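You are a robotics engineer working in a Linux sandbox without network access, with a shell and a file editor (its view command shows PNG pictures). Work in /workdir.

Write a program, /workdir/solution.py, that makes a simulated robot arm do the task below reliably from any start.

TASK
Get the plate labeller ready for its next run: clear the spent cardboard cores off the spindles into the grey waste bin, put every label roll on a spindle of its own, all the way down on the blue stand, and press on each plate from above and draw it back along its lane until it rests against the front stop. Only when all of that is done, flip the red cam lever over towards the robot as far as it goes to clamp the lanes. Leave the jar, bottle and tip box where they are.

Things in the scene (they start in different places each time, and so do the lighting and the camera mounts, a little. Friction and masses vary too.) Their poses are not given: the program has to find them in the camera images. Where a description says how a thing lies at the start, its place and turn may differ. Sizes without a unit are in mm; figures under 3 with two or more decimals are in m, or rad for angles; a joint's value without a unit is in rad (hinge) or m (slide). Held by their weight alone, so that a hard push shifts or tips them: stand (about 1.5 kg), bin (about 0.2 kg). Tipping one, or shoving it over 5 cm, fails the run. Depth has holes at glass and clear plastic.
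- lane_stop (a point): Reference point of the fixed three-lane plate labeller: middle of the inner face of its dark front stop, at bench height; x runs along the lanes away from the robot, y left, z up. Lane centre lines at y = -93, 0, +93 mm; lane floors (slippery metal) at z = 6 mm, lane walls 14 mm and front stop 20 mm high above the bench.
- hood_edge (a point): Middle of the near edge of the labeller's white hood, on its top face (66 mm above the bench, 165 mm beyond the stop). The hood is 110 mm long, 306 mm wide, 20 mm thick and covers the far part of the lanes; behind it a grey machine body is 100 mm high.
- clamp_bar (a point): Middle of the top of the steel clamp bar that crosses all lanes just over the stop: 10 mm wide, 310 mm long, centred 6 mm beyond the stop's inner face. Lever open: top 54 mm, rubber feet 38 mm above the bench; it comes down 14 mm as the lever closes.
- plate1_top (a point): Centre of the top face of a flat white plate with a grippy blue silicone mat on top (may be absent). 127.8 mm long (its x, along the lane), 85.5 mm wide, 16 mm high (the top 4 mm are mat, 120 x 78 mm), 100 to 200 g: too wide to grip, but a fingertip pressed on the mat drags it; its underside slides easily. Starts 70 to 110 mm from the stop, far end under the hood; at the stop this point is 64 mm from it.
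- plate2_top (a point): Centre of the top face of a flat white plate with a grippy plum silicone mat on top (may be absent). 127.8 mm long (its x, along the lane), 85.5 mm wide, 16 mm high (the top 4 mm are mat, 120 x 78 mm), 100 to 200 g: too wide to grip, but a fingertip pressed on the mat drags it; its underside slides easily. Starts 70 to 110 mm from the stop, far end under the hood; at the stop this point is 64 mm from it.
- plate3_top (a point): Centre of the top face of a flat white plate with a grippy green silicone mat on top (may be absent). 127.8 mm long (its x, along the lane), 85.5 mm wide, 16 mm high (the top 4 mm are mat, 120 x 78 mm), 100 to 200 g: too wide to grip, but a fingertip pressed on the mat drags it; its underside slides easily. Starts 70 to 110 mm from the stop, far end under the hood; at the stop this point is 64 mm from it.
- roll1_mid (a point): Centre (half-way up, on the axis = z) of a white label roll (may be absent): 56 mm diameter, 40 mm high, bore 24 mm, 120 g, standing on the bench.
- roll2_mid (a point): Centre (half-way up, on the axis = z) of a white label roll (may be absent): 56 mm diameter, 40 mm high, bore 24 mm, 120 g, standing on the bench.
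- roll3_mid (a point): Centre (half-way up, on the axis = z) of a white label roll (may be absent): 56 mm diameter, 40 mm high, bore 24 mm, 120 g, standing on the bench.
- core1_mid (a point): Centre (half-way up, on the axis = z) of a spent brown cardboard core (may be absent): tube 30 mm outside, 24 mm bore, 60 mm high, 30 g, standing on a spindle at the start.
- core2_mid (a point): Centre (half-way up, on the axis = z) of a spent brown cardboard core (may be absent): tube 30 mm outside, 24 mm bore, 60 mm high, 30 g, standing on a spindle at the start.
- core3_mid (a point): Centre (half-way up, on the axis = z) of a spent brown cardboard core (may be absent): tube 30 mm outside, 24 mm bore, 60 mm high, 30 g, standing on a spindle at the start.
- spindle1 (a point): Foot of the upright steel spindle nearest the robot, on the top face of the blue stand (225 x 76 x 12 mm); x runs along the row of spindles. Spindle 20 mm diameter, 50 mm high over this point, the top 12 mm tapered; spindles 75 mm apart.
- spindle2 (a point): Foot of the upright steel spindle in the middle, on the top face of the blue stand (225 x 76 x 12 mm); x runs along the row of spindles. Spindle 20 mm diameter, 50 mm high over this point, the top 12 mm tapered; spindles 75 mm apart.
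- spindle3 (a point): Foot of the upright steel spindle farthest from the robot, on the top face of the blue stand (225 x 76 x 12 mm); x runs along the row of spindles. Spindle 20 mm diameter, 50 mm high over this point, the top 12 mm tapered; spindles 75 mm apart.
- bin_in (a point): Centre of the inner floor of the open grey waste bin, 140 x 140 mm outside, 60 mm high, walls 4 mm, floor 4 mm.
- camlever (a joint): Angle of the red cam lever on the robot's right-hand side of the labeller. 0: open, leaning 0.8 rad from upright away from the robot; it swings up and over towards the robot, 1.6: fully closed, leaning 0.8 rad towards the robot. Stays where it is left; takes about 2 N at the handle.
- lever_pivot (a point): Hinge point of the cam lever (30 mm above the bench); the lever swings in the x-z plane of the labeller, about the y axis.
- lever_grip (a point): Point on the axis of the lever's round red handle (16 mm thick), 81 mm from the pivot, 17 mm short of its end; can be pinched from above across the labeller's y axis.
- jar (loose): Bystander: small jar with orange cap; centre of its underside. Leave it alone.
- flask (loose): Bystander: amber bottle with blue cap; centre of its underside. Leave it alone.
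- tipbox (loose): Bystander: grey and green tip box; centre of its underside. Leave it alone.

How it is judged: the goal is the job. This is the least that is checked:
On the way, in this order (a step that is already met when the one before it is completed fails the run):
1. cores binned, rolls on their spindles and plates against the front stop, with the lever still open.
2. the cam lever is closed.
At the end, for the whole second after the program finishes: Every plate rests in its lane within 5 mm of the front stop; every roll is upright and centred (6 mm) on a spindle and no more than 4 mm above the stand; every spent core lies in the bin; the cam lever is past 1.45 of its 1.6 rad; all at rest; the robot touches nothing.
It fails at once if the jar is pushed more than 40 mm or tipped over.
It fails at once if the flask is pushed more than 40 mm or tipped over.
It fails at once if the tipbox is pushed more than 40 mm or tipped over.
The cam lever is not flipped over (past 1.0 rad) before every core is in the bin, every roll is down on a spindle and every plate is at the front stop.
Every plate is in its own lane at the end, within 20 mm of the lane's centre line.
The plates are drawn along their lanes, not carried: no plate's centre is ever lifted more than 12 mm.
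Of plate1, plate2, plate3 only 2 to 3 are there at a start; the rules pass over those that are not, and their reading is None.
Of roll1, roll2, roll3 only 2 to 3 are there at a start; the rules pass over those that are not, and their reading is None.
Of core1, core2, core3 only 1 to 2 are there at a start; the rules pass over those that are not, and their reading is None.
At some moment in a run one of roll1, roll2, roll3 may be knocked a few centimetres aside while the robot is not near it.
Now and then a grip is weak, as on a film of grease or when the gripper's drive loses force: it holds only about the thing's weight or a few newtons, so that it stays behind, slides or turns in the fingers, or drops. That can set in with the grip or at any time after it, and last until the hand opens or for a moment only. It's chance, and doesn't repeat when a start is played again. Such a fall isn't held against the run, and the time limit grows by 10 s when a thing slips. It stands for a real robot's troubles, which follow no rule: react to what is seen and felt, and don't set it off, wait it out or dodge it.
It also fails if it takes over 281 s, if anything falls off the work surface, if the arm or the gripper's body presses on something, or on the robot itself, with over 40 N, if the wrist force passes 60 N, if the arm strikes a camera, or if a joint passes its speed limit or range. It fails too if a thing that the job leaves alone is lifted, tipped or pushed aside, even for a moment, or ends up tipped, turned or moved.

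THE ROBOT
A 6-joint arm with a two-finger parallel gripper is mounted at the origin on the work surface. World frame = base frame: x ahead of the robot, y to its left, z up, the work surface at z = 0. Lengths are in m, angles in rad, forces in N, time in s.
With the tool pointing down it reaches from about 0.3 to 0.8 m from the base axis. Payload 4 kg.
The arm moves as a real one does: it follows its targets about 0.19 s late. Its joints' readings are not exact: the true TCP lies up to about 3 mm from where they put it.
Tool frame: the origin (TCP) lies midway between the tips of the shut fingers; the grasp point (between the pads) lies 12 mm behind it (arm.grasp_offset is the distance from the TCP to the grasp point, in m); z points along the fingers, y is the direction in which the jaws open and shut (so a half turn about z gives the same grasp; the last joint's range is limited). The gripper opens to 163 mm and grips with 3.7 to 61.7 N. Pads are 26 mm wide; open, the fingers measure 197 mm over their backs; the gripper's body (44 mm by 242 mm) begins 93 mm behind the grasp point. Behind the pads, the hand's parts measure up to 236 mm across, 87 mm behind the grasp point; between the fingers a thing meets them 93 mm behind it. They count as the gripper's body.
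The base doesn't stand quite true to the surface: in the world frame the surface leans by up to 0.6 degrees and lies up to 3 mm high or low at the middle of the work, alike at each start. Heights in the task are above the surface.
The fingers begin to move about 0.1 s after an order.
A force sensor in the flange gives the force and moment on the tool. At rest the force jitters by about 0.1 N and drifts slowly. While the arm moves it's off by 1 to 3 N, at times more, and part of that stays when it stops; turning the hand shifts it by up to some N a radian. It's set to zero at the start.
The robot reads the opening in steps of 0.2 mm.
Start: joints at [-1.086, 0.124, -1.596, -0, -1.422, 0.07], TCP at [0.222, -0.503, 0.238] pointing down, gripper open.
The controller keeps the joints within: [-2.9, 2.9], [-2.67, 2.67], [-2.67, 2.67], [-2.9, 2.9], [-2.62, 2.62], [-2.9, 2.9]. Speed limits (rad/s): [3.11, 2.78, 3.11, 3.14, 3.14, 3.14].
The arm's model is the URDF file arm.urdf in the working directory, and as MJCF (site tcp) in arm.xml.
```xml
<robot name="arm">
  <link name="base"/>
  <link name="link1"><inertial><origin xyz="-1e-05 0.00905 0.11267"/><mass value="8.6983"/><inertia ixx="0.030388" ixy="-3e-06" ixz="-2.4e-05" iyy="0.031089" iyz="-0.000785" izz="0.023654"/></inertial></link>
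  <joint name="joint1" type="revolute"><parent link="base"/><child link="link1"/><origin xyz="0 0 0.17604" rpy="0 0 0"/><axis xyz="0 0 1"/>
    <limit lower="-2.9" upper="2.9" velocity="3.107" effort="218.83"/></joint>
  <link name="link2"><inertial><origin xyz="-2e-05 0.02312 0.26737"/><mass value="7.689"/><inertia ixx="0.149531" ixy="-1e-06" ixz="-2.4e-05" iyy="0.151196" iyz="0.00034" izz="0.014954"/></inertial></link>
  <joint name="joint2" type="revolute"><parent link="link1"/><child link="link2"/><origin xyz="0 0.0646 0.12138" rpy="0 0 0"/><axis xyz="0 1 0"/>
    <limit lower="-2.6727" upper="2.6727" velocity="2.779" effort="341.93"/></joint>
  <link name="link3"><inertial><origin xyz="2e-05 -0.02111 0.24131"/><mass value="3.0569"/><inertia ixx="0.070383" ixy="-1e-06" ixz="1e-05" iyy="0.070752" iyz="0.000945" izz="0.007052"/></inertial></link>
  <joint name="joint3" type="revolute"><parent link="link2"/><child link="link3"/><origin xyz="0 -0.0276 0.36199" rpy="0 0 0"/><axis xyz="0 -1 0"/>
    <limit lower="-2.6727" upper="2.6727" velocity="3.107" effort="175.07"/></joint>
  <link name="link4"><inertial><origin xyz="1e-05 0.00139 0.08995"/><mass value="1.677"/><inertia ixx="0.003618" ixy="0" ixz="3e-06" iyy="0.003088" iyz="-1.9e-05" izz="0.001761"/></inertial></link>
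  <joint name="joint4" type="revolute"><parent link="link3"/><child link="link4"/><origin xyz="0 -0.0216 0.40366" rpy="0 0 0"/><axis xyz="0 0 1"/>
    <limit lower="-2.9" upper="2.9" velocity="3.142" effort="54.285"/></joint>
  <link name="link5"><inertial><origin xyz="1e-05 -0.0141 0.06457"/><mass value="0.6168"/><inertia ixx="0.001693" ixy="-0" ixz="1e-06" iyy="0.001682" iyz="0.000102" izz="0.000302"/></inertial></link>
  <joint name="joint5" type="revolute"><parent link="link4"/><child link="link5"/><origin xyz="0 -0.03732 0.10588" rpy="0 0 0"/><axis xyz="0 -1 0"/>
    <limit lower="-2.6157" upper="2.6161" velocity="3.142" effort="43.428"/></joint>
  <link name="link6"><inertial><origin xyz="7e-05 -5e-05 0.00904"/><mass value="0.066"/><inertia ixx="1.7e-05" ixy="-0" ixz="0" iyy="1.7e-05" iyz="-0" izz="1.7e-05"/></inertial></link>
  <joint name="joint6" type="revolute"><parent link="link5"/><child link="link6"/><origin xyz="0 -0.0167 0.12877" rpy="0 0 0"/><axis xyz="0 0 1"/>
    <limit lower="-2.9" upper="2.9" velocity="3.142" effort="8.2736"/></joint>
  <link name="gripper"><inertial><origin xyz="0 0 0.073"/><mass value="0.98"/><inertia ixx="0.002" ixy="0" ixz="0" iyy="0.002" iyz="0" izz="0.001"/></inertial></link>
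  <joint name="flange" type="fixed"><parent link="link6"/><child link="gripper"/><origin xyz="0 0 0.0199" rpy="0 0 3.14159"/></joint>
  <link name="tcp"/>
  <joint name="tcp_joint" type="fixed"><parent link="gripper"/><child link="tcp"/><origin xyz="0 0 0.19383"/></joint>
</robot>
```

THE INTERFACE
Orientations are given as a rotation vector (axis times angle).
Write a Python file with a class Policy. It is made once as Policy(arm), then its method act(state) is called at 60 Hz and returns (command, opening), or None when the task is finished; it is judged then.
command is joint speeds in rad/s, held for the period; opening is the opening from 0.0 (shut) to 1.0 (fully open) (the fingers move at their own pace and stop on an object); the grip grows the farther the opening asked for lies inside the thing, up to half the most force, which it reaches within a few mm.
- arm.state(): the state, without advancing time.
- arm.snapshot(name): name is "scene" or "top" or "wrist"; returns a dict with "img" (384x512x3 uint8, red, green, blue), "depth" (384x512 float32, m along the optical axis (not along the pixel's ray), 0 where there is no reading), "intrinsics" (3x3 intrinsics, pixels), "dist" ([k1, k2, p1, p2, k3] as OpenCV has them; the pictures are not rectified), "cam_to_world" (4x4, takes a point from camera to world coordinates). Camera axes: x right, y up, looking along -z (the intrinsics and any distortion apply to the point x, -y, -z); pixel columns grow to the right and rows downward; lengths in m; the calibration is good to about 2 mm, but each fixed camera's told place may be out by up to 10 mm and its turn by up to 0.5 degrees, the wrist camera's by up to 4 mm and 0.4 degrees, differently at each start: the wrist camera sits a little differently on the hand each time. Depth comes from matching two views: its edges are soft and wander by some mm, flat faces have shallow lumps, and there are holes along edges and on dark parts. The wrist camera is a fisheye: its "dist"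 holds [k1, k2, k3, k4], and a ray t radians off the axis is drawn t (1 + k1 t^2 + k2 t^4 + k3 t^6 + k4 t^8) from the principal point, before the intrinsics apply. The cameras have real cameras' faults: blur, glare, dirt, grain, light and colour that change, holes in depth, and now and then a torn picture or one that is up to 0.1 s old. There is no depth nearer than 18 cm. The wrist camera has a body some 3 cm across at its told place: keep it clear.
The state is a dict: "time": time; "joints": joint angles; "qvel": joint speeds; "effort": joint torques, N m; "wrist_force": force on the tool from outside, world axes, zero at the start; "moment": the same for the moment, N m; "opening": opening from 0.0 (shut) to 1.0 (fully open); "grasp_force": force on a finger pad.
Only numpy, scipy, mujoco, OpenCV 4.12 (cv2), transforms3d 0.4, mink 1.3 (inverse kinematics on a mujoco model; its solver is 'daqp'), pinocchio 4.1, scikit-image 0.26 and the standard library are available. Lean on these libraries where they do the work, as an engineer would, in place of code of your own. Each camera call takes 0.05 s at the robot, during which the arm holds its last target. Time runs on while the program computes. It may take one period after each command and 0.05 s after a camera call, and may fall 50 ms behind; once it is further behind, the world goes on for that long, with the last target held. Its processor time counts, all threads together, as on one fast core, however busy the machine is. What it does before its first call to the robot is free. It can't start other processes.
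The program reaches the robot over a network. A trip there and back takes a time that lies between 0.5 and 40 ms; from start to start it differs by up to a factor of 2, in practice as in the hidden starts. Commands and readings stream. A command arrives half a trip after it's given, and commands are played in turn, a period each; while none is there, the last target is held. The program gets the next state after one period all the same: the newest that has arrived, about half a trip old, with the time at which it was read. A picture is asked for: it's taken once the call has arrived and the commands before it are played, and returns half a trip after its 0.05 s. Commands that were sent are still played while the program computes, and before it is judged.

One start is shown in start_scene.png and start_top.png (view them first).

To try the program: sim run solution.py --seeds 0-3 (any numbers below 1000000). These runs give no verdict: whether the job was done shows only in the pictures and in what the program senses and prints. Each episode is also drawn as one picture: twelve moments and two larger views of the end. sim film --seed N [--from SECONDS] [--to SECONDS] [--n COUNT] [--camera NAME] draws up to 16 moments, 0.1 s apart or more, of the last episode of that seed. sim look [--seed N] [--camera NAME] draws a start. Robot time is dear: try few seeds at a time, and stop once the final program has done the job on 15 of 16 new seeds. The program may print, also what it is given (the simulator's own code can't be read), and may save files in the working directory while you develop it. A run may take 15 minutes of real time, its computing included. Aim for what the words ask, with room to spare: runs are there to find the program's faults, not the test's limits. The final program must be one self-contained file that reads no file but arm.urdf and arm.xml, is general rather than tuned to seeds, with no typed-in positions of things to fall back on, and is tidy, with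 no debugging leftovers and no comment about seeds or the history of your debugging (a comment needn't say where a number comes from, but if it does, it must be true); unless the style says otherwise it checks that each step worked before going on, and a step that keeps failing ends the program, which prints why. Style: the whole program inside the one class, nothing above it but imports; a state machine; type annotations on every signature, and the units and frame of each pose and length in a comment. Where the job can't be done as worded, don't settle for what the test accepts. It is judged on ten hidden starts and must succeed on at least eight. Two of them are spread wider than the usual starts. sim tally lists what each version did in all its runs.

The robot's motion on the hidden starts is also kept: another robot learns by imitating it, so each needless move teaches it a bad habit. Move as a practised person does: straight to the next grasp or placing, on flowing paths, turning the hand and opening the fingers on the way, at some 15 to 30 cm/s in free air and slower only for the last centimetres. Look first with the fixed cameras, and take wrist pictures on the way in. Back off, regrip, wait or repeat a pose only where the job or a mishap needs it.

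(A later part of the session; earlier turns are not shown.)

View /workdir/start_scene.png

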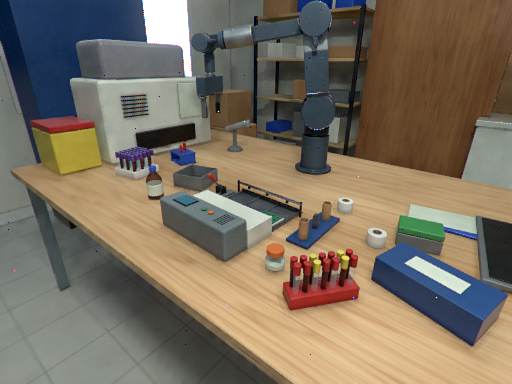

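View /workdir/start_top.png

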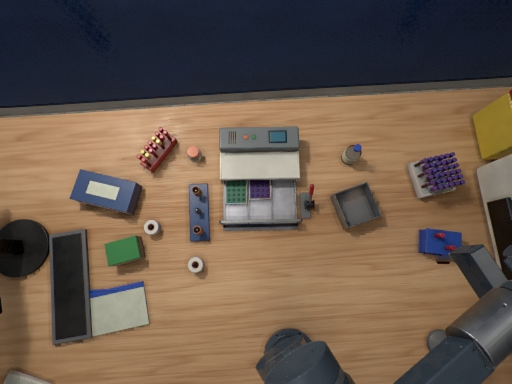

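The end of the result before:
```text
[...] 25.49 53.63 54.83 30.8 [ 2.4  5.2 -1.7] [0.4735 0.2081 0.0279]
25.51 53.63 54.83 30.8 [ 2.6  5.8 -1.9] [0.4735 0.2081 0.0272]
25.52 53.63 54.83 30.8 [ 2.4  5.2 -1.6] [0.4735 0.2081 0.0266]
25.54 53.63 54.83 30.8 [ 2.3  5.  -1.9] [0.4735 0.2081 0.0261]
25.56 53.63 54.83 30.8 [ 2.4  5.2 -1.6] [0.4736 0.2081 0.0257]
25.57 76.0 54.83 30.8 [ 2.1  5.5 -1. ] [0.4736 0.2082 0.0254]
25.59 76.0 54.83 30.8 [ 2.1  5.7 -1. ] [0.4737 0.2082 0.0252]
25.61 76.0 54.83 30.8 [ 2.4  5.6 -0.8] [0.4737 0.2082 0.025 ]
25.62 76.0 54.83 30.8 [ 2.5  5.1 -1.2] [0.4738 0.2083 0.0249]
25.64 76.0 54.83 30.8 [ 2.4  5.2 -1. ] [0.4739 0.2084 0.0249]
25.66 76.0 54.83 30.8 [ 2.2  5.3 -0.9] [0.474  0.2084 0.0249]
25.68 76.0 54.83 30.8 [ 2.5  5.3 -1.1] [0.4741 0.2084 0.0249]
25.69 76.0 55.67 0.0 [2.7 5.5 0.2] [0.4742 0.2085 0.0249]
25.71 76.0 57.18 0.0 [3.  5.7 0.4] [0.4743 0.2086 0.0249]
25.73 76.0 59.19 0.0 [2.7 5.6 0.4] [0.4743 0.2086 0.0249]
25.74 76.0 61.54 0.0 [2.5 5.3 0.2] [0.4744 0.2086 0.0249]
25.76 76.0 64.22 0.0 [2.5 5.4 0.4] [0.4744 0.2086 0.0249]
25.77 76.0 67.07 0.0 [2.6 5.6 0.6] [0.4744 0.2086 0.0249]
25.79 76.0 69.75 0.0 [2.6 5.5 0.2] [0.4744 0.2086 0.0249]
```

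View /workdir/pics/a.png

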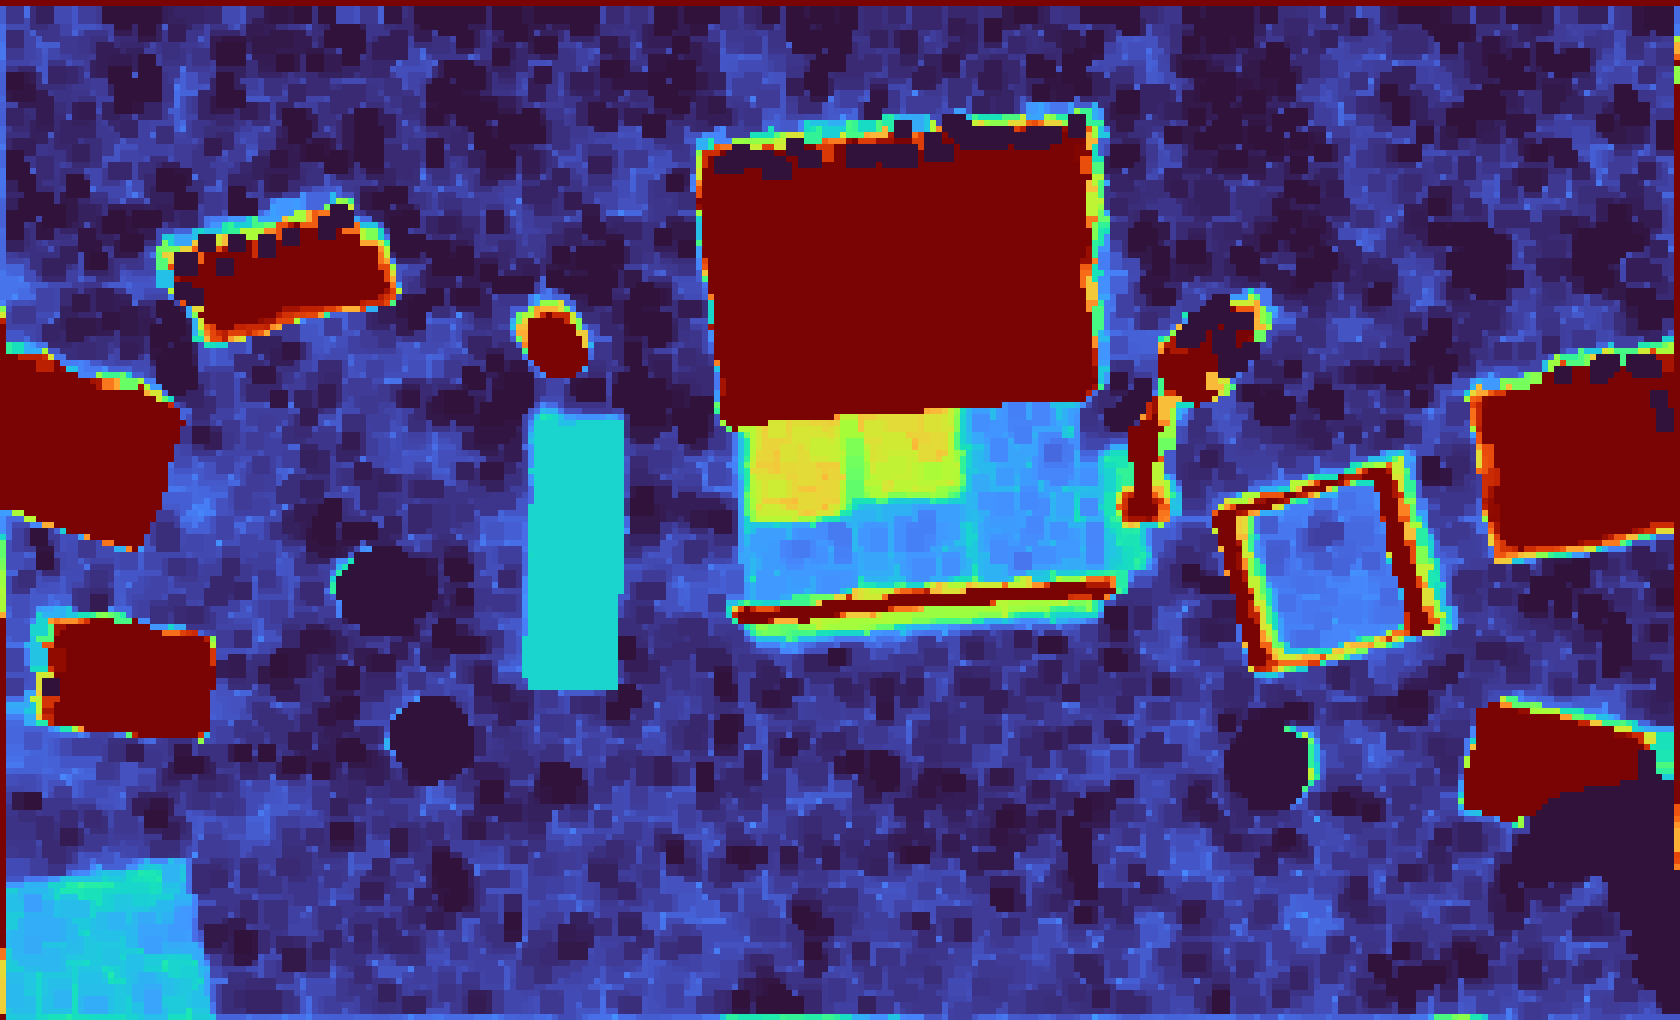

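```bash
cd /workdir; python - <<'E'
import sys; sys.path.insert(0,'dev'); from ed import Ed
e=Ed()
# --- matching with its own uncertainty
e.between('''    def _match(self''','''    # ---------------------------------------------------------------- seeing''','''    def _match(self, shot: Shot, layers: tuple[Layer, ...], place: np.ndarray, base: float, reach: Any,
               turns: np.ndarray, cell: float) -> Match:
        """The best place within `reach` (m) and `turns` (rad) of the given one."""
        span = np.ceil(np.broadcast_to(reach, 2) / cell).astype(int)
        fit, shown = self._scores(shot, layers, place, base, span, place[3] + turns, cell)
        merit = fit - (0.8 * shown if shot.camera == "wrist" else 0.0)  # what the hand hides must not pull the match
        best = np.unravel_index(np.argmax(merit), merit.shape)
        row, column = (self._peak(merit[best[0]]) - span[::-1]) * cell
        x, y = place[:2] + self._axes(place[3] + turns[best[0]]) @ (column, row)
        turn = np.interp(self._peak(merit.max(axis=(1, 2)))[0], range(len(turns)), turns)
        rivals = np.argwhere(merit > merit.max() - 0.008)
        play = np.abs(rivals - best).max(0)[::-1] * (cell, cell, np.ptp(turns) / max(len(turns) - 1, 1))
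        return self.Match(np.array([x, y, shot.bench @ (x, y, 1), place[3] + turn]), np.insert(play, 2, 0.0),
                          float(fit[best]), float(shown[best]))

''')
e.rep('''    class GiveUp(''','''    class Match(NamedTuple):
        """Where an outline fits a picture best."""
        place: np.ndarray  # m and rad, world
        play: np.ndarray  # by how much the place may differ and fit about as well, m and rad
        fit: float  # -1 to 1; at most `shown`
        shown: float  # share of the outline that the picture shows

    class GiveUp(''')
e.rep('''            place = self._match(shot, layers, middle, 0, (0.4, 0.6), np.arange(-most, most + 0.01, 0.1), 0.006)[0]
            place, fit, _ = self._match(shot, layers, place, 0, 0.02, np.linspace(-0.1, 0.1, 9), 0.003)
            if fit < 0.5:
                return f"the {shape} is not to be seen"
            found[shape] = self.Thing(shape, place)''','''            match = self._match(shot, layers, middle, 0, (0.36, 0.6), np.arange(-most, most + 0.01, 0.1), 0.006)
            match = self._match(shot, layers, match.place, 0, 0.02, np.linspace(-0.1, 0.1, 9), 0.003)
            if match.fit < 0.4:
                return f"the {shape} is not to be seen"
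            found[shape] = self.Thing(shape, match.place)''')
e.rep("0.008, np.zeros(1), 0.002)[0]","0.008, np.zeros(1), 0.002).place")
e.between('''        known = (shot.height < 0.2)''','''    def _find_rolls''','''        self.relief = self._height_map(shot, 0.2)
        cells = self._map_points()
        for thing in self.loose:
            distance = np.linalg.norm(cells - thing.place[:2], axis=2)
            self.relief[(distance < 0.036) | ((distance < 0.052) & (self.relief < 0.035))] = 0.0  # with its blur
        self.relief[np.all(np.abs(self._local(self.stand.place, cells)) < (0.1125, 0.038), axis=2)] = self.STAND_TOP
        return None

    def _height_map(self, shot: Shot, highest: float) -> np.ndarray:
        """Height (m) in each cell of the map; what is above `highest` (m), such as the arm, is left out."""
        arm = cv2.dilate((shot.height > highest).astype(np.uint8), np.ones((7, 7))) > 0
        known = np.isfinite(shot.height) & ~arm
        cells = np.floor((shot.points[known][:, :2] - self.top_fix - self.MAP_ORIGIN) / self.MAP_CELL).astype(int)
        inside = np.all((cells >= 0) & (cells < self.MAP_SIZE), axis=1)
        heights = np.zeros(self.MAP_SIZE, np.float32)
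        np.maximum.at(heights, tuple(cells[inside].T), shot.height[known][inside])
        return cv2.morphologyEx(heights, cv2.MORPH_CLOSE, np.ones((3, 3)))

''')
e.between('''    def _cells(self''','''    def _safe_z''','''    def _map_points(self) -> np.ndarray:
        """World x, y (m) of each cell of the height map."""
        return self.MAP_ORIGIN + self.top_fix + (np.indices(self.MAP_SIZE).transpose(1, 2, 0) + 0.5) * self.MAP_CELL

    def _scenery(self) -> np.ndarray:
        """The height map (m) with the spindles, what is on them and the loose things."""
        discs = [(thing.place, 0.030, thing.base + self.TALLNESS[thing.shape]) for thing in self.loose]
        for x, content in zip(self.SPINDLES, self.spindles):
            radius = {None: 0.010, "core": 0.015, "roll": 0.028}[content]
            discs.append((self._at(self.stand, x), radius, self.SPINDLE_TOP + 0.010 * (content == "core")))
        heights = self.relief.copy()
        for centre, radius, top in discs:
            row, column = (centre[:2] - self.MAP_ORIGIN - self.top_fix) / self.MAP_CELL
            cv2.circle(heights, (int(column), int(row)), round(radius / self.MAP_CELL), float(top), cv2.FILLED)
        return np.maximum(heights, self.relief)

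    def _obstacles(self, lowest: float) -> np.ndarray:
        """Rows of world x, y and height (m) for everything higher than `lowest` (m)."""
        heights = self._scenery()
        return np.c_[self._map_points()[heights > lowest], heights[heights > lowest]].astype(np.float32)

    def _free_spot(self, room: float) -> np.ndarray:
        """World x, y (m) of a nearby bare spot of bench, in easy reach and with `room` (m) around it."""
        clearance = cv2.distanceTransform((self._scenery() < 0.010).astype(np.uint8), cv2.DIST_L2, 5) * self.MAP_CELL
        cells = self._map_points()
        merit = np.minimum(clearance, room) - 0.05 * np.linalg.norm(cells - self.lead[:2], axis=2)
        merit[(np.abs(np.linalg.norm(cells, axis=2) - 0.42) > 0.09) | (np.abs(cells[..., 1]) > cells[..., 0])] = -1.0
        return cells[np.unravel_index(np.argmax(merit), merit.shape)]

''')
e.rep('''    # Height map of the work area''','''    TALLNESS = {"roll": 0.040, "lying roll": 0.056, "core": 0.060, "lying core": 0.030}
    GRIP_HEIGHT = {"roll": 0.010, "lying roll": 0.014, "core": 0.028, "lying core": 0.006}  # of the TCP

    # Height map of the work area''')
e.rep('''        grip = {"roll": 0.010, "core": 0.028, "lying core": 0.005, "lying roll": 0.014}[thing.shape]  # m above base
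''','''        grip = self.GRIP_HEIGHT[thing.shape]
''')
e.rep("self.STAND_TOP + 0.028  # m, TCP height",'self.STAND_TOP + self.GRIP_HEIGHT["core"]')
e.rep('''                drift[:2] = np.hypot(*drift[:2]) + 0.05 * drift[3]
''','''                drift[:2] += 0.05 * drift[3]
''')
e.between('''        change = place - thing.place
''','''        gain =''','''        change = place - thing.place
        if np.any(np.abs(change[:2]) > 3 * np.hypot(thing.spread[:2], error[:2])):
            thing.spread[:2] = np.linalg.norm(change[:2])
''')
e.between('''        place, fit, shown = self._match(shot, self.SHAPES[thing.shape]''','''    def _spindle_content''','''        match = self._match(shot, self.SHAPES[thing.shape], thing.place, thing.base, reach, turns, cell)
        if match.shown < 0.25 or match.fit < 0.65 * match.shown or match.play[:2].min() > 0.006:
            return False
        if any(np.linalg.norm(match.place[:2] - other.place[:2]) < 0.03 for other in self.loose):
            return False
        error = (0.0004 + 0.008 * np.linalg.norm(match.place[:2] - shot.pose[:2, 3])) / np.sqrt(match.shown)
        error = np.array([error, error, error, 0.006 / match.shown ** 2])
        self._fuse(thing, match.place, np.linalg.norm([error, shot.drift, 0.7 * match.play], axis=0))
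        return True

    def _see_stand(self, shot: Shot) -> None:
        """Updates the stand and its spindles; the first sightings also correct all that the top camera saw."""
        before = self.stand.place.copy()
        if self._see(shot, self.stand) and not self.top_fixed:
            change = self.stand.place - before
            self.top_fix += change[:2]
            for thing in (self.labeller, self.bin, self.lever, *self.loose):
                thing.place[:2] += change[:2]
                thing.place[2] = shot.bench @ (*thing.place[:2], 1)
                thing.spread[:2] = 0.006
            self.top_fixed = self.stand.spread[:2].max() < 0.002
        if shot.drift[:2].max() < 0.002:
            for i, x in enumerate(self.SPINDLES):
                content = self._spindle_content(shot, x)
                self.spindles[i] = self.spindles[i] if content == "unclear" else content

    def _see_rolls(self, shot: Shot) -> None:
        """Notes from a top picture where a roll has been knocked to, or one that was hidden before."""
        seen = self._find_rolls(shot)
        known = [thing for thing in self.loose if thing.shape == "roll"]
        distances = cdist(*(np.reshape([thing.place[:2] for thing in things], (-1, 2)) for things in (seen, known)))
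        pairs = dict(zip(*linear_sum_assignment(distances)))
        for i, roll in enumerate(seen):
            if i in pairs and distances[i, pairs[i]] < 0.12:
                if distances[i, pairs[i]] > 0.012:
                    known[pairs[i]].place[:2] = roll.place[:2]
            elif len(known) + self.spindles.count("roll") + bool(self.held and self.held.shape == "roll") < 3:
                roll.place[2] = self.stand.place[2]
                self.loose.append(roll)

    def _find_missing(self, shot: Shot) -> bool:
        """Looks for the lost roll or core: on a spindle, in the bin, or wherever the height map has grown."""
        if shot.camera == "wrist":
            before = self.spindles.count(self.missing)
            self._see_stand(shot)
            if self.spindles.count(self.missing) > before:
                return True
        heights, scenery, cells = self._height_map(shot, 0.15), self._scenery(), self._map_points()
        growth = heights - cv2.dilate(scenery, np.ones((3, 3)))
        grown = growth > 0.009
        if self.missing == "core":
            in_bin = np.all(np.abs(self._local(self.bin.place, cells)) < 0.070, axis=2)
            volume = np.pi / 4 * self.CORE_WIDTH ** 2 * self.CORE_HEIGHT
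            if growth[grown & in_bin].sum() * self.MAP_CELL ** 2 > (self.binned + 0.5) * volume:
                self.binned += 1
                return True
            grown &= ~in_bin
        count, labels = cv2.connectedComponents(cv2.morphologyEx(grown.astype(np.uint8), cv2.MORPH_OPEN, np.ones((3, 3))))
        found = []
        for blob in (labels == label for label in range(1, count)):
            if not 12 < np.count_nonzero(blob) < 220:
                continue
            top = float(np.percentile(heights[blob], 85))
            centre = np.array([*cells[blob].mean(0), 0.0, 0.0])
            if self._is_white(shot, centre, top) != (self.missing == "roll"):
                continue
            for shape in (self.missing, "lying " + self.missing):
                base = top - self.TALLNESS[shape]
                if -0.008 < base < np.percentile(scenery[blob], 90) + 0.012 or self._over_stand(centre) and base > 0:
                    turns = np.linspace(-np.pi / 2, np.pi / 2, 17) if "lying" in shape else np.zeros(1)
                    match = self._match(shot, self.SHAPES[shape], centre, base, 0.02, turns, 0.002)
                    found.append((match.fit, self.Thing(shape, match.place, max(base, 0.0))))
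        if not found or max(fit for fit, _ in found) < 0.25:
            return False
        thing = found[int(np.argmax([fit for fit, _ in found]))][1]
        if shot.camera == "wrist":
            thing.spread[:] = 0.002, 0.002, 0.002, 0.1
        else:
            thing.place[2] = self.stand.place[2]
        self.loose.append(thing)
        return True

    def _over_stand(self, place: np.ndarray) -> bool:
        return bool(np.all(np.abs(self._local(self.stand.place, place)) < (0.1125, 0.038)))

''')
e.rep("from scipy.optimize import least_squares\n","from scipy.optimize import least_squares, linear_sum_assignment\n")
e.rep("from scipy.spatial.transform","from scipy.spatial.distance import cdist\nfrom scipy.spatial.transform")
e.between('''            top = (np.linalg.norm(shot.points''','''    def _around''','''            if self._is_white(shot, place, self.ROLL_HEIGHT) and not self._over_stand(place):
                rolls.append(self.Thing("roll", place))
        return rolls

    def _is_white(self, shot: Shot, place: np.ndarray, top: float) -> bool:
        """Whether the top, at this height (m), of the thing at a place is white, as a roll's is and a core's is not."""
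        near = cv2.inRange(shot.points, (*(place[:2] - 0.026), -1.0), (*(place[:2] + 0.026), 1.0)) > 0
        colours = shot.raw["img"][near & (np.abs(shot.height - top) < 0.012)]
        return len(colours) > 0 and bool(np.median((colours.min(1) + 1.0) / (colours.max(1) + 1.0)) > 0.7)

''')
e.rep("for lane in self.plates if shot.drift[0] < 0.002}","for lane in self.plates if shot.drift[0] < 0.0015}")
e.rep("0.016 + shot.drift[0])","0.016 + shot.drift[1])")
e.rep("elif shot.drift[0] < 0.002:","else:")
# --- reach
e.between('''    def _reach(self''','''    def _grip(''','''    def _reach(self, aim: Callable[[], np.ndarray], look: Callable[[], bool], drop: float = 0.1,
               looks: int = 3) -> Motion:
        """Travels to `drop` (m) above the hand pose aim() and comes down on it, with look() on the way."""
        def above(rise: float) -> np.ndarray:
            return aim() + [0, 0, rise, 0, 0]

        if looks and not ((yield from self._travel(above(drop), short=0.05)) and look()):
            return False
        for _ in range(self.TRIES):
            if not (yield from self._travel(above(drop))):
                return False
            for count, rise in ((2, max(drop - 0.045, 0.018)), (3, 0.018)):
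                if not (yield from self._move(above(rise), 0.13)):
                    return False
                if looks >= count and not look():
                    self._halt()
                    return False
                change = aim() - self.lead
                if np.linalg.norm(change[:2]) > 0.010 or abs(change[3]) > 0.2:
                    self._halt()  # the thing is not where it was: come in afresh
                    break
                self.lead[:2] += change[:2]
            else:
                self._tare()
                return (yield from self._move(aim(), 0.07, self.BUMP))
        return False

''')
e.between('''    def _grip(''','''    def _touch(''','''    def _grip(self, width: float, squeeze: float) -> Motion:
        """Lets the hand arrive and closes it on a thing of this width (m), `squeeze` (m) inside it."""
        if not (yield from self._settle(self.BUMP)):
            return False
        self.gap = width - squeeze
        steady = 0
        for _ in range(48):
            yield self._tick()
            self.held_width = self.now["opening"] * self.STROKE
            steady = steady + 1 if self.now["grasp_force"] > 2.0 and abs(self.held_width - width) < 0.005 else 0
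            if steady > 2:
                return True
        return False

    def _let_go(self, gap: float) -> Motion:
        """Opens to `gap` (m); the moment the fingers take to start is used for a look at the rolls still to do."""
        self.gap = gap
        yield from self._wait(0.05)
        self._see_rolls(self._shoot("top"))
        self.held, self.hang = None, 0.0
        return True

    def _withdraw(self, rise: float, until: float = 0.0) -> Motion:
        """Heads up by `rise` (m); returns when the hand has risen by `until` (m)."""
        level = self.lead[2] + until
        yield from self._move(self._raised(rise), self.NEAR)
        for _ in range(40):
            if self.hand[2] > level:
                break
            yield self._tick()
        return True

''')
e.rep('''            if np.abs(self.hand - self.lead)[:3].max() < 0.0015 and np.ptp(self.leads, axis=0).max() < 1e-4:''','''            if np.linalg.norm((self.hand - self.lead)[:3]) < 0.002 and np.ptp(self.leads, axis=0).max() < 1e-3:''')
# --- states
e.between('''    def _pull_core(self''','''    # ---------------------------------------------------------------- motion''','''    def _pull_core(self) -> State:
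        """Grips a core on its spindle and draws it off."""
        index = self.spindles.index("core")
        grip, gap = self.GRIP_HEIGHT["core"], self.CORE_WIDTH + 0.036  # m
        turn = self._free_turn(self._at(self.stand, self.SPINDLES[index], 0, self.STAND_TOP + grip), gap, 0.5)

        def aim() -> np.ndarray:
            return self._at(self.stand, self.SPINDLES[index], 0, self.STAND_TOP + grip, turn)

        def look() -> bool:
            self._see_stand(self._shoot("wrist"))
            return self.spindles[index] == "core"

        self.gap = gap
        if not ((yield from self._reach(aim, look)) and (yield from self._grip(self.CORE_WIDTH, self.FIRM))):
            self._failed("no hold on a core")
            self.gap = gap
            yield from self._withdraw(0.06)
            return "choose"
        self.spindles[index] = None
        self.held, self.hang = self.Thing("core", self.stand.place.copy()), grip
        self._disturb(self.stand)
        if not (yield from self._move(self._raised(0.085), self.NEAR)):
            return self._lost()
        return "bin core"

    def _bin_core(self) -> State:
        """Carries the held core into the bin and sees that it is there."""
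        side = 0.028 if self.binned % 2 else -0.028  # m along the jaw axis, so that two cores do not meet
        turn = self.lead[3] - self.bin.place[3]
        height = max(0.042 + self.hang, 0.068)  # m; the core clears one that lies there, the fingers the rim

        def aim() -> np.ndarray:
            return self._at(self.bin, -side * np.sin(turn), side * np.cos(turn), height, turn)

        def look() -> bool:
            self._see(self._shoot("wrist"), self.bin)
            return True

        if not ((yield from self._reach(aim, look, drop=0.05, looks=1)) and (yield from self._settle(self.BUMP))):
            return self._lost()
        yield from self._let_go(self.CORE_WIDTH + 0.036)
        yield from self._withdraw(0.06, 0.015)
        if self._bin_cover(self._shoot("wrist"), aim()[:2]) < 0.08:
            self._failed("the core is not to be seen in the bin")
            self.missing = "core"
        else:
            self.binned += 1
        return "choose"

    def _pick(self) -> State:
        """Picks up the nearest loose thing, cores before rolls."""
        due = [i for i, thing in enumerate(self.loose) if "core" in thing.shape] or range(len(self.loose))
        distances = [np.linalg.norm(self.loose[i].place[:2] - self.lead[:2]) for i in due]
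        thing = self.loose.pop(due[int(np.argmin(distances))])
        kind, lying = thing.shape.split()[-1], "lying" in thing.shape
        width, grip = self.ROLL_WIDTH if kind == "roll" else self.CORE_WIDTH, self.GRIP_HEIGHT[thing.shape]
        facing = self.stand.place[3]  # rad, the yaw at which things are put down
        thing.place[3] = facing + (self._wrap(thing.place[3] - facing, np.pi) if lying else 0.0)
        sighted = bool(thing.spread[0] < 0.003)  # by the wrist camera
        turn, planned = 0.0, np.full(2, np.inf)

        def aim() -> np.ndarray:
            nonlocal turn, planned
            if np.linalg.norm(thing.place[:2] - planned) > 0.015:
                planned = thing.place[:2].copy()
                turn = self._free_turn(self._at(thing, 0, 0, thing.base + grip), self.gap, 0.15 if lying else np.pi / 2)
            return self._at(thing, 0, 0, thing.base + grip, turn)

        def look() -> bool:
            nonlocal sighted
            sighted |= self._see(self._shoot("wrist"), thing, 0.035 if sighted else 0.08)
            return sighted or np.linalg.norm(self.hand[:2] - thing.place[:2]) > 0.04

        self.gap = width + 0.030
        if not ((yield from self._reach(aim, look)) and (yield from self._grip(width, self.FIRM))):
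            self._failed(f"no hold on a {thing.shape}")
            self.missing = kind
            return "search"
        self.held, self.hang = thing, grip
        if not (yield from self._move(self._raised(0.05), self.NEAR)):
            return self._lost()
        return "bin core" if kind == "core" else "set down" if lying else "mount roll"

    def _mount_roll(self) -> State:
        """Lowers the held roll over the nearest free spindle and sees that it is down on the stand."""
        free = [i for i, content in enumerate(self.spindles) if content is None]
        if not free:
            raise self.GiveUp("no spindle is free for the roll")
        distances = [np.linalg.norm(self._at(self.stand, self.SPINDLES[i])[:2] - self.lead[:2]) for i in free]
        index = free[int(np.argmin(distances))]
        gap = self.ROLL_WIDTH + 0.030  # m
        turn = self._free_turn(self._at(self.stand, self.SPINDLES[index], 0, self.STAND_TOP + self.hang), gap, 0.5)

        def pose(underside: float) -> np.ndarray:
            """Hand pose with the roll's underside at this height (m) on the spindle's axis."""
            return self._at(self.stand, self.SPINDLES[index], 0, underside + self.hang, turn)

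        if not (yield from self._travel(pose(self.SPINDLE_TOP + 0.035), short=0.03)):
            return self._lost()
        self._see_stand(self._shoot("wrist"))
        if not (yield from self._travel(pose(self.SPINDLE_TOP + 0.035))):
            return self._lost()
        self.gap = self.held_width - self.LIGHT  # a blocked roll slides in the fingers instead of jamming
        down = yield from self._move(pose(self.SPINDLE_TOP + 0.004), 0.09)
        self._tare()
        down = down and (yield from self._move(pose(self.SPINDLE_TOP - 0.012), self.SLOW, 8.0))
        down = down and (yield from self._move(pose(self.STAND_TOP + 0.001), 0.09, 8.0))
        down = down and (yield from self._settle(8.0))
        self._disturb(self.stand)
        if not down and not self._holding():
            return self._lost()
        if not down and self.hand[2] > pose(self.SPINDLE_TOP - 0.018)[2]:
            self._failed("the roll caught on its spindle")
            self.gap = self.held_width - self.FIRM
            return "set down" if (yield from self._move(pose(self.SPINDLE_TOP + 0.035), 0.09)) else self._lost()
        yield from self._let_go(gap)
        yield from self._withdraw(0.085, 0.045)
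        self._see_stand(self._shoot("wrist"))
        if self.spindles[index] != "roll":
            self._failed("the roll is not to be seen down on its spindle")
            self.missing = "roll"
        return "choose"

    def _set_down(self) -> State:
        """Stands a roll that sits badly in the hand on the bench; a lying one is tilted until it tips upright."""
        lying = "lying" in self.held.shape
        spot = self._free_spot(0.16 if lying else 0.08)
        pose = np.array([*spot, self.stand.place[2] + self.hang + 0.002, self.lead[3], 0.0])
        if lying:
            pose[2:] = self.stand.place[2] + 0.029, np.arctan2(spot[1], spot[0]) + np.pi / 2, -1.0
        arrived = yield from self._travel(np.array([*spot, pose[2] + 0.08, pose[3], 0.0]))
        arrived = arrived and (yield from self._move(pose + [0, 0, 0.04, 0, 0], self.NEAR))
        if not (arrived and (yield from self._settle())):
            return self._lost()
        self._tare()
        self.gap = self.held_width - self.LIGHT
        if (yield from self._move(pose, 0.03, 6.0)):
            yield from self._settle(6.0)
        self.held, self.hang, self.missing = None, 0.0, "roll"
        return "search"

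    def _lost(self) -> str:
        """Notes that the held thing did not get to its place."""
        self.missing = self.held.shape.split()[-1]
        self.held, self.hang = None, 0.0
        self._failed(f"lost hold of a {self.missing}")
        return "search"

    def _search(self) -> State:
        """Finds a roll or core that is unaccounted for: from right here, from higher up, then with the arm aside."""
        self.gap = max(self.gap, self.now["opening"] * self.STROKE + 0.030)
        yield from self._wait(0.25)
        yield from self._move(self._raised(max(0.10 - self.lead[2], 0.0)), self.NEAR)
        self.gap = max(self.gap, 0.11)
        here = np.array([*self.lead[:2], max(self.lead[2], 0.14), self.lead[3], 0.0])
        behind = np.array([*(here[:2] - 0.1 * here[:2] / np.linalg.norm(here[:2])), 0.22, self.stand.place[3], 0.0])
        for vantage in (here, behind if np.linalg.norm(behind[:2]) > 0.3 else here, self.home):
            yield from self._travel(vantage)
            yield from self._settle()
            if self._find_missing(self._shoot("wrist")) or self._find_missing(self._shoot("top", 3)):
                self.missing = None
                return "choose"
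        raise self.GiveUp(f"a {self.missing} is nowhere to be seen")

    def _draw_plate(self) -> State:
        """Presses the shut fingers on a plate's mat, draws the plate to the front stop and sees that it is there."""
        lane = next(iter(self.plates))
        turn = self._free_turn(self._at(self.labeller, self.HOOD_X - 0.025, lane, self.PLATE_TOP), 0.0, 0.6, False)
        room = self.FINGER_HALF_WIDTH * (np.cos(turn) + abs(np.sin(turn))) + 0.004  # m from TCP to bar or hood
        farthest, nearest = self.HOOD_X - room, self.BAR_X + room  # m, labeller x of the TCP

        def press_x() -> float:
            """Where to press (m, labeller x): as far from the hood now as from the bar at the end."""
            return min(farthest, (farthest + nearest + self.plates[lane]) / 2)

        def aim() -> np.ndarray:
            above = 0.005 if self.mat_fix is None else self.mat_fix + 0.0025
            return self._at(self.labeller, press_x(), lane, self.PLATE_TOP + above, turn)

        def look() -> bool:
            self._see_lanes(self._shoot("wrist"))
            return True

        self.gap = 0.0
        drop, looks = (0.1, 3) if self.mat_fix is None else (0.065, 0)  # later plates are seen from the one before
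        if (yield from self._reach(aim, look, drop, looks)):
            if (yield from self._touch(self._at(self.labeller, press_x(), lane, self.PLATE_TOP))):
                yield from self._drag(self.plates[lane], press_x() - nearest)
        yield from self._withdraw(0.065, 0.028)
        seen = self._see_lanes(self._shoot("wrist"))
        if lane not in seen:
            yield from self._settle()
            seen = self._see_lanes(self._shoot("wrist"))
        if lane in seen and self.plates[lane] < 0.003:
            del self.plates[lane]
        else:
            self._failed(f"the plate in lane {self.LANES.index(lane) + 1} from the left is not at the stop")
        return "choose"

    def _close_lever(self) -> State:
        """Pinches the handle, swings it over to its stop and sees that it stays there."""
        def pose(lean: float) -> np.ndarray:
            """Hand pose that holds the handle at this lean (rad)."""
            height = self.PIVOT_HEIGHT + self.LEVER_ARM * np.cos(lean) - self.GRASP_BACK
            return self._at(self.lever, self.LEVER_ARM * np.sin(lean), 0, height)

        def aim() -> np.ndarray:
            return pose(self.lean)

        def look() -> bool:
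            self._see_lever(self._shoot("wrist"))
            return True

        self.gap = gap = self.HANDLE_WIDTH + 0.030  # m
        self.lever.place[2:] = self.labeller.place[2:]
        if (yield from self._reach(aim, look, drop=0.09)) and (yield from self._grip(self.HANDLE_WIDTH, self.LIGHT)):
            self._tare()
            for lean in np.arange(self.lean, -self.LEVER_LEAN - 0.03, -0.026):
                ending = lean < -self.LEVER_LEAN + 0.12
                if not (yield from self._move(pose(lean), 0.03 if ending else 0.13, 30.0)):
                    break
            yield from self._settle(30.0)
        self.lean, self.gap = None, gap
        yield from self._wait(0.15)
        yield from self._withdraw(0.07)
        yield from self._settle()
        if not any(self._see_lever(self._shoot("wrist")) for _ in range(self.TRIES)):
            raise self.GiveUp("the lever's handle is not to be seen")
        if self.lean < -self.LEVER_LEAN + 0.08:
            return "done"
        self._failed("the lever is not fully closed")
        return "close lever"

''')
e.rep("def _cores_in_bin(","def _bin_cover(")
e.rep('''"search": self._search, "draw plate": self._draw_plate, "close lever": self._close_lever}''','''"set down": self._set_down, "search": self._search, "draw plate": self._draw_plate,
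                  "close lever": self._close_lever}''')
e.rep("FIRM, LIGHT = 0.008, 0.0012","FIRM, LIGHT = 0.008, 0.0005")
e.rep("    @dataclass\n    class Thing","    @dataclass(eq=False)\n    class Thing")
e.save()
e=Ed('dev/wrap.py')
e.rep("r[0],round(r[1],2),round(r[2],2))","r.place,'play',r.play,round(r.fit,2),round(r.shown,2))")
e.t=e.t.replace('_cores_in_bin','_bin_cover').replace("'_stand_up'","'_set_down'")
e.save()
E
cat > dev/exp1.py <<'E'
import sys; sys.path.insert(0,'/workdir/dev')
import wrap, numpy as np
class Policy(wrap.Policy):
    done=False
    def _grip(self,w,s):
        r=yield from super()._grip(w,s)
        if w>0.05 and not self.done:
            self.done=True; yield from self._wait(0.3); w0=self.now['opening']*0.163
            for d in (2,1.2,0.8,0.6,0.4,0.2,0,-0.2,-0.4,-0.8,0,0.4,0.8,1.2):
                self.gap=w0-d/1e3; yield from self._wait(0.27); print(d,round(self.now['opening']*163,2),round(self.now['grasp_force'],1))
            self.gap=w-s; yield from self._wait(0.2)
        return r
E
sim run dev/exp1.py --seeds 0
```

```text
seed 0: ran (55.17 s, 0.56 s of it while the program computed)
  peaks (forces smoothed over 0.04 s; joint_speed as a share of its limit): {'wrist_N': 41.47, 'joint_speed': 0.25}
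  printed:
    2 55.83 30.8
    1.2 55.83 30.8
    0.8 55.83 30.8
    0.6 55.83 27.1
    0.4 56.0 22.5
    0.2 56.0 18.1
    0 56.17 14.0
    -0.2 56.34 10.1
    -0.4 56.34 6.7
    -0.8 56.67 1.4
    0 56.17 13.8
    0.4 56.0 22.4
    0.8 55.83 30.9
    1.2 55.83 30.9
    23.9 s: lost hold of a roll
    27.4 s: lost hold of a roll
    38.7 s: the plate in lane 1 from the left is not at the stop
    45.9 s: the plate in lane 3 from the left is not at the stop
    data/r610073383 mount [ 3.6001 -1.272   0.728 ] topfix [-3.7702 -0.5138] matfix -0.0010216598907716035 lean -0.7637881956166745 [None, 'roll', 'roll'] 1
seed 0 drawn, picture: /workdir/pics/film_11_0.png
1 run
```

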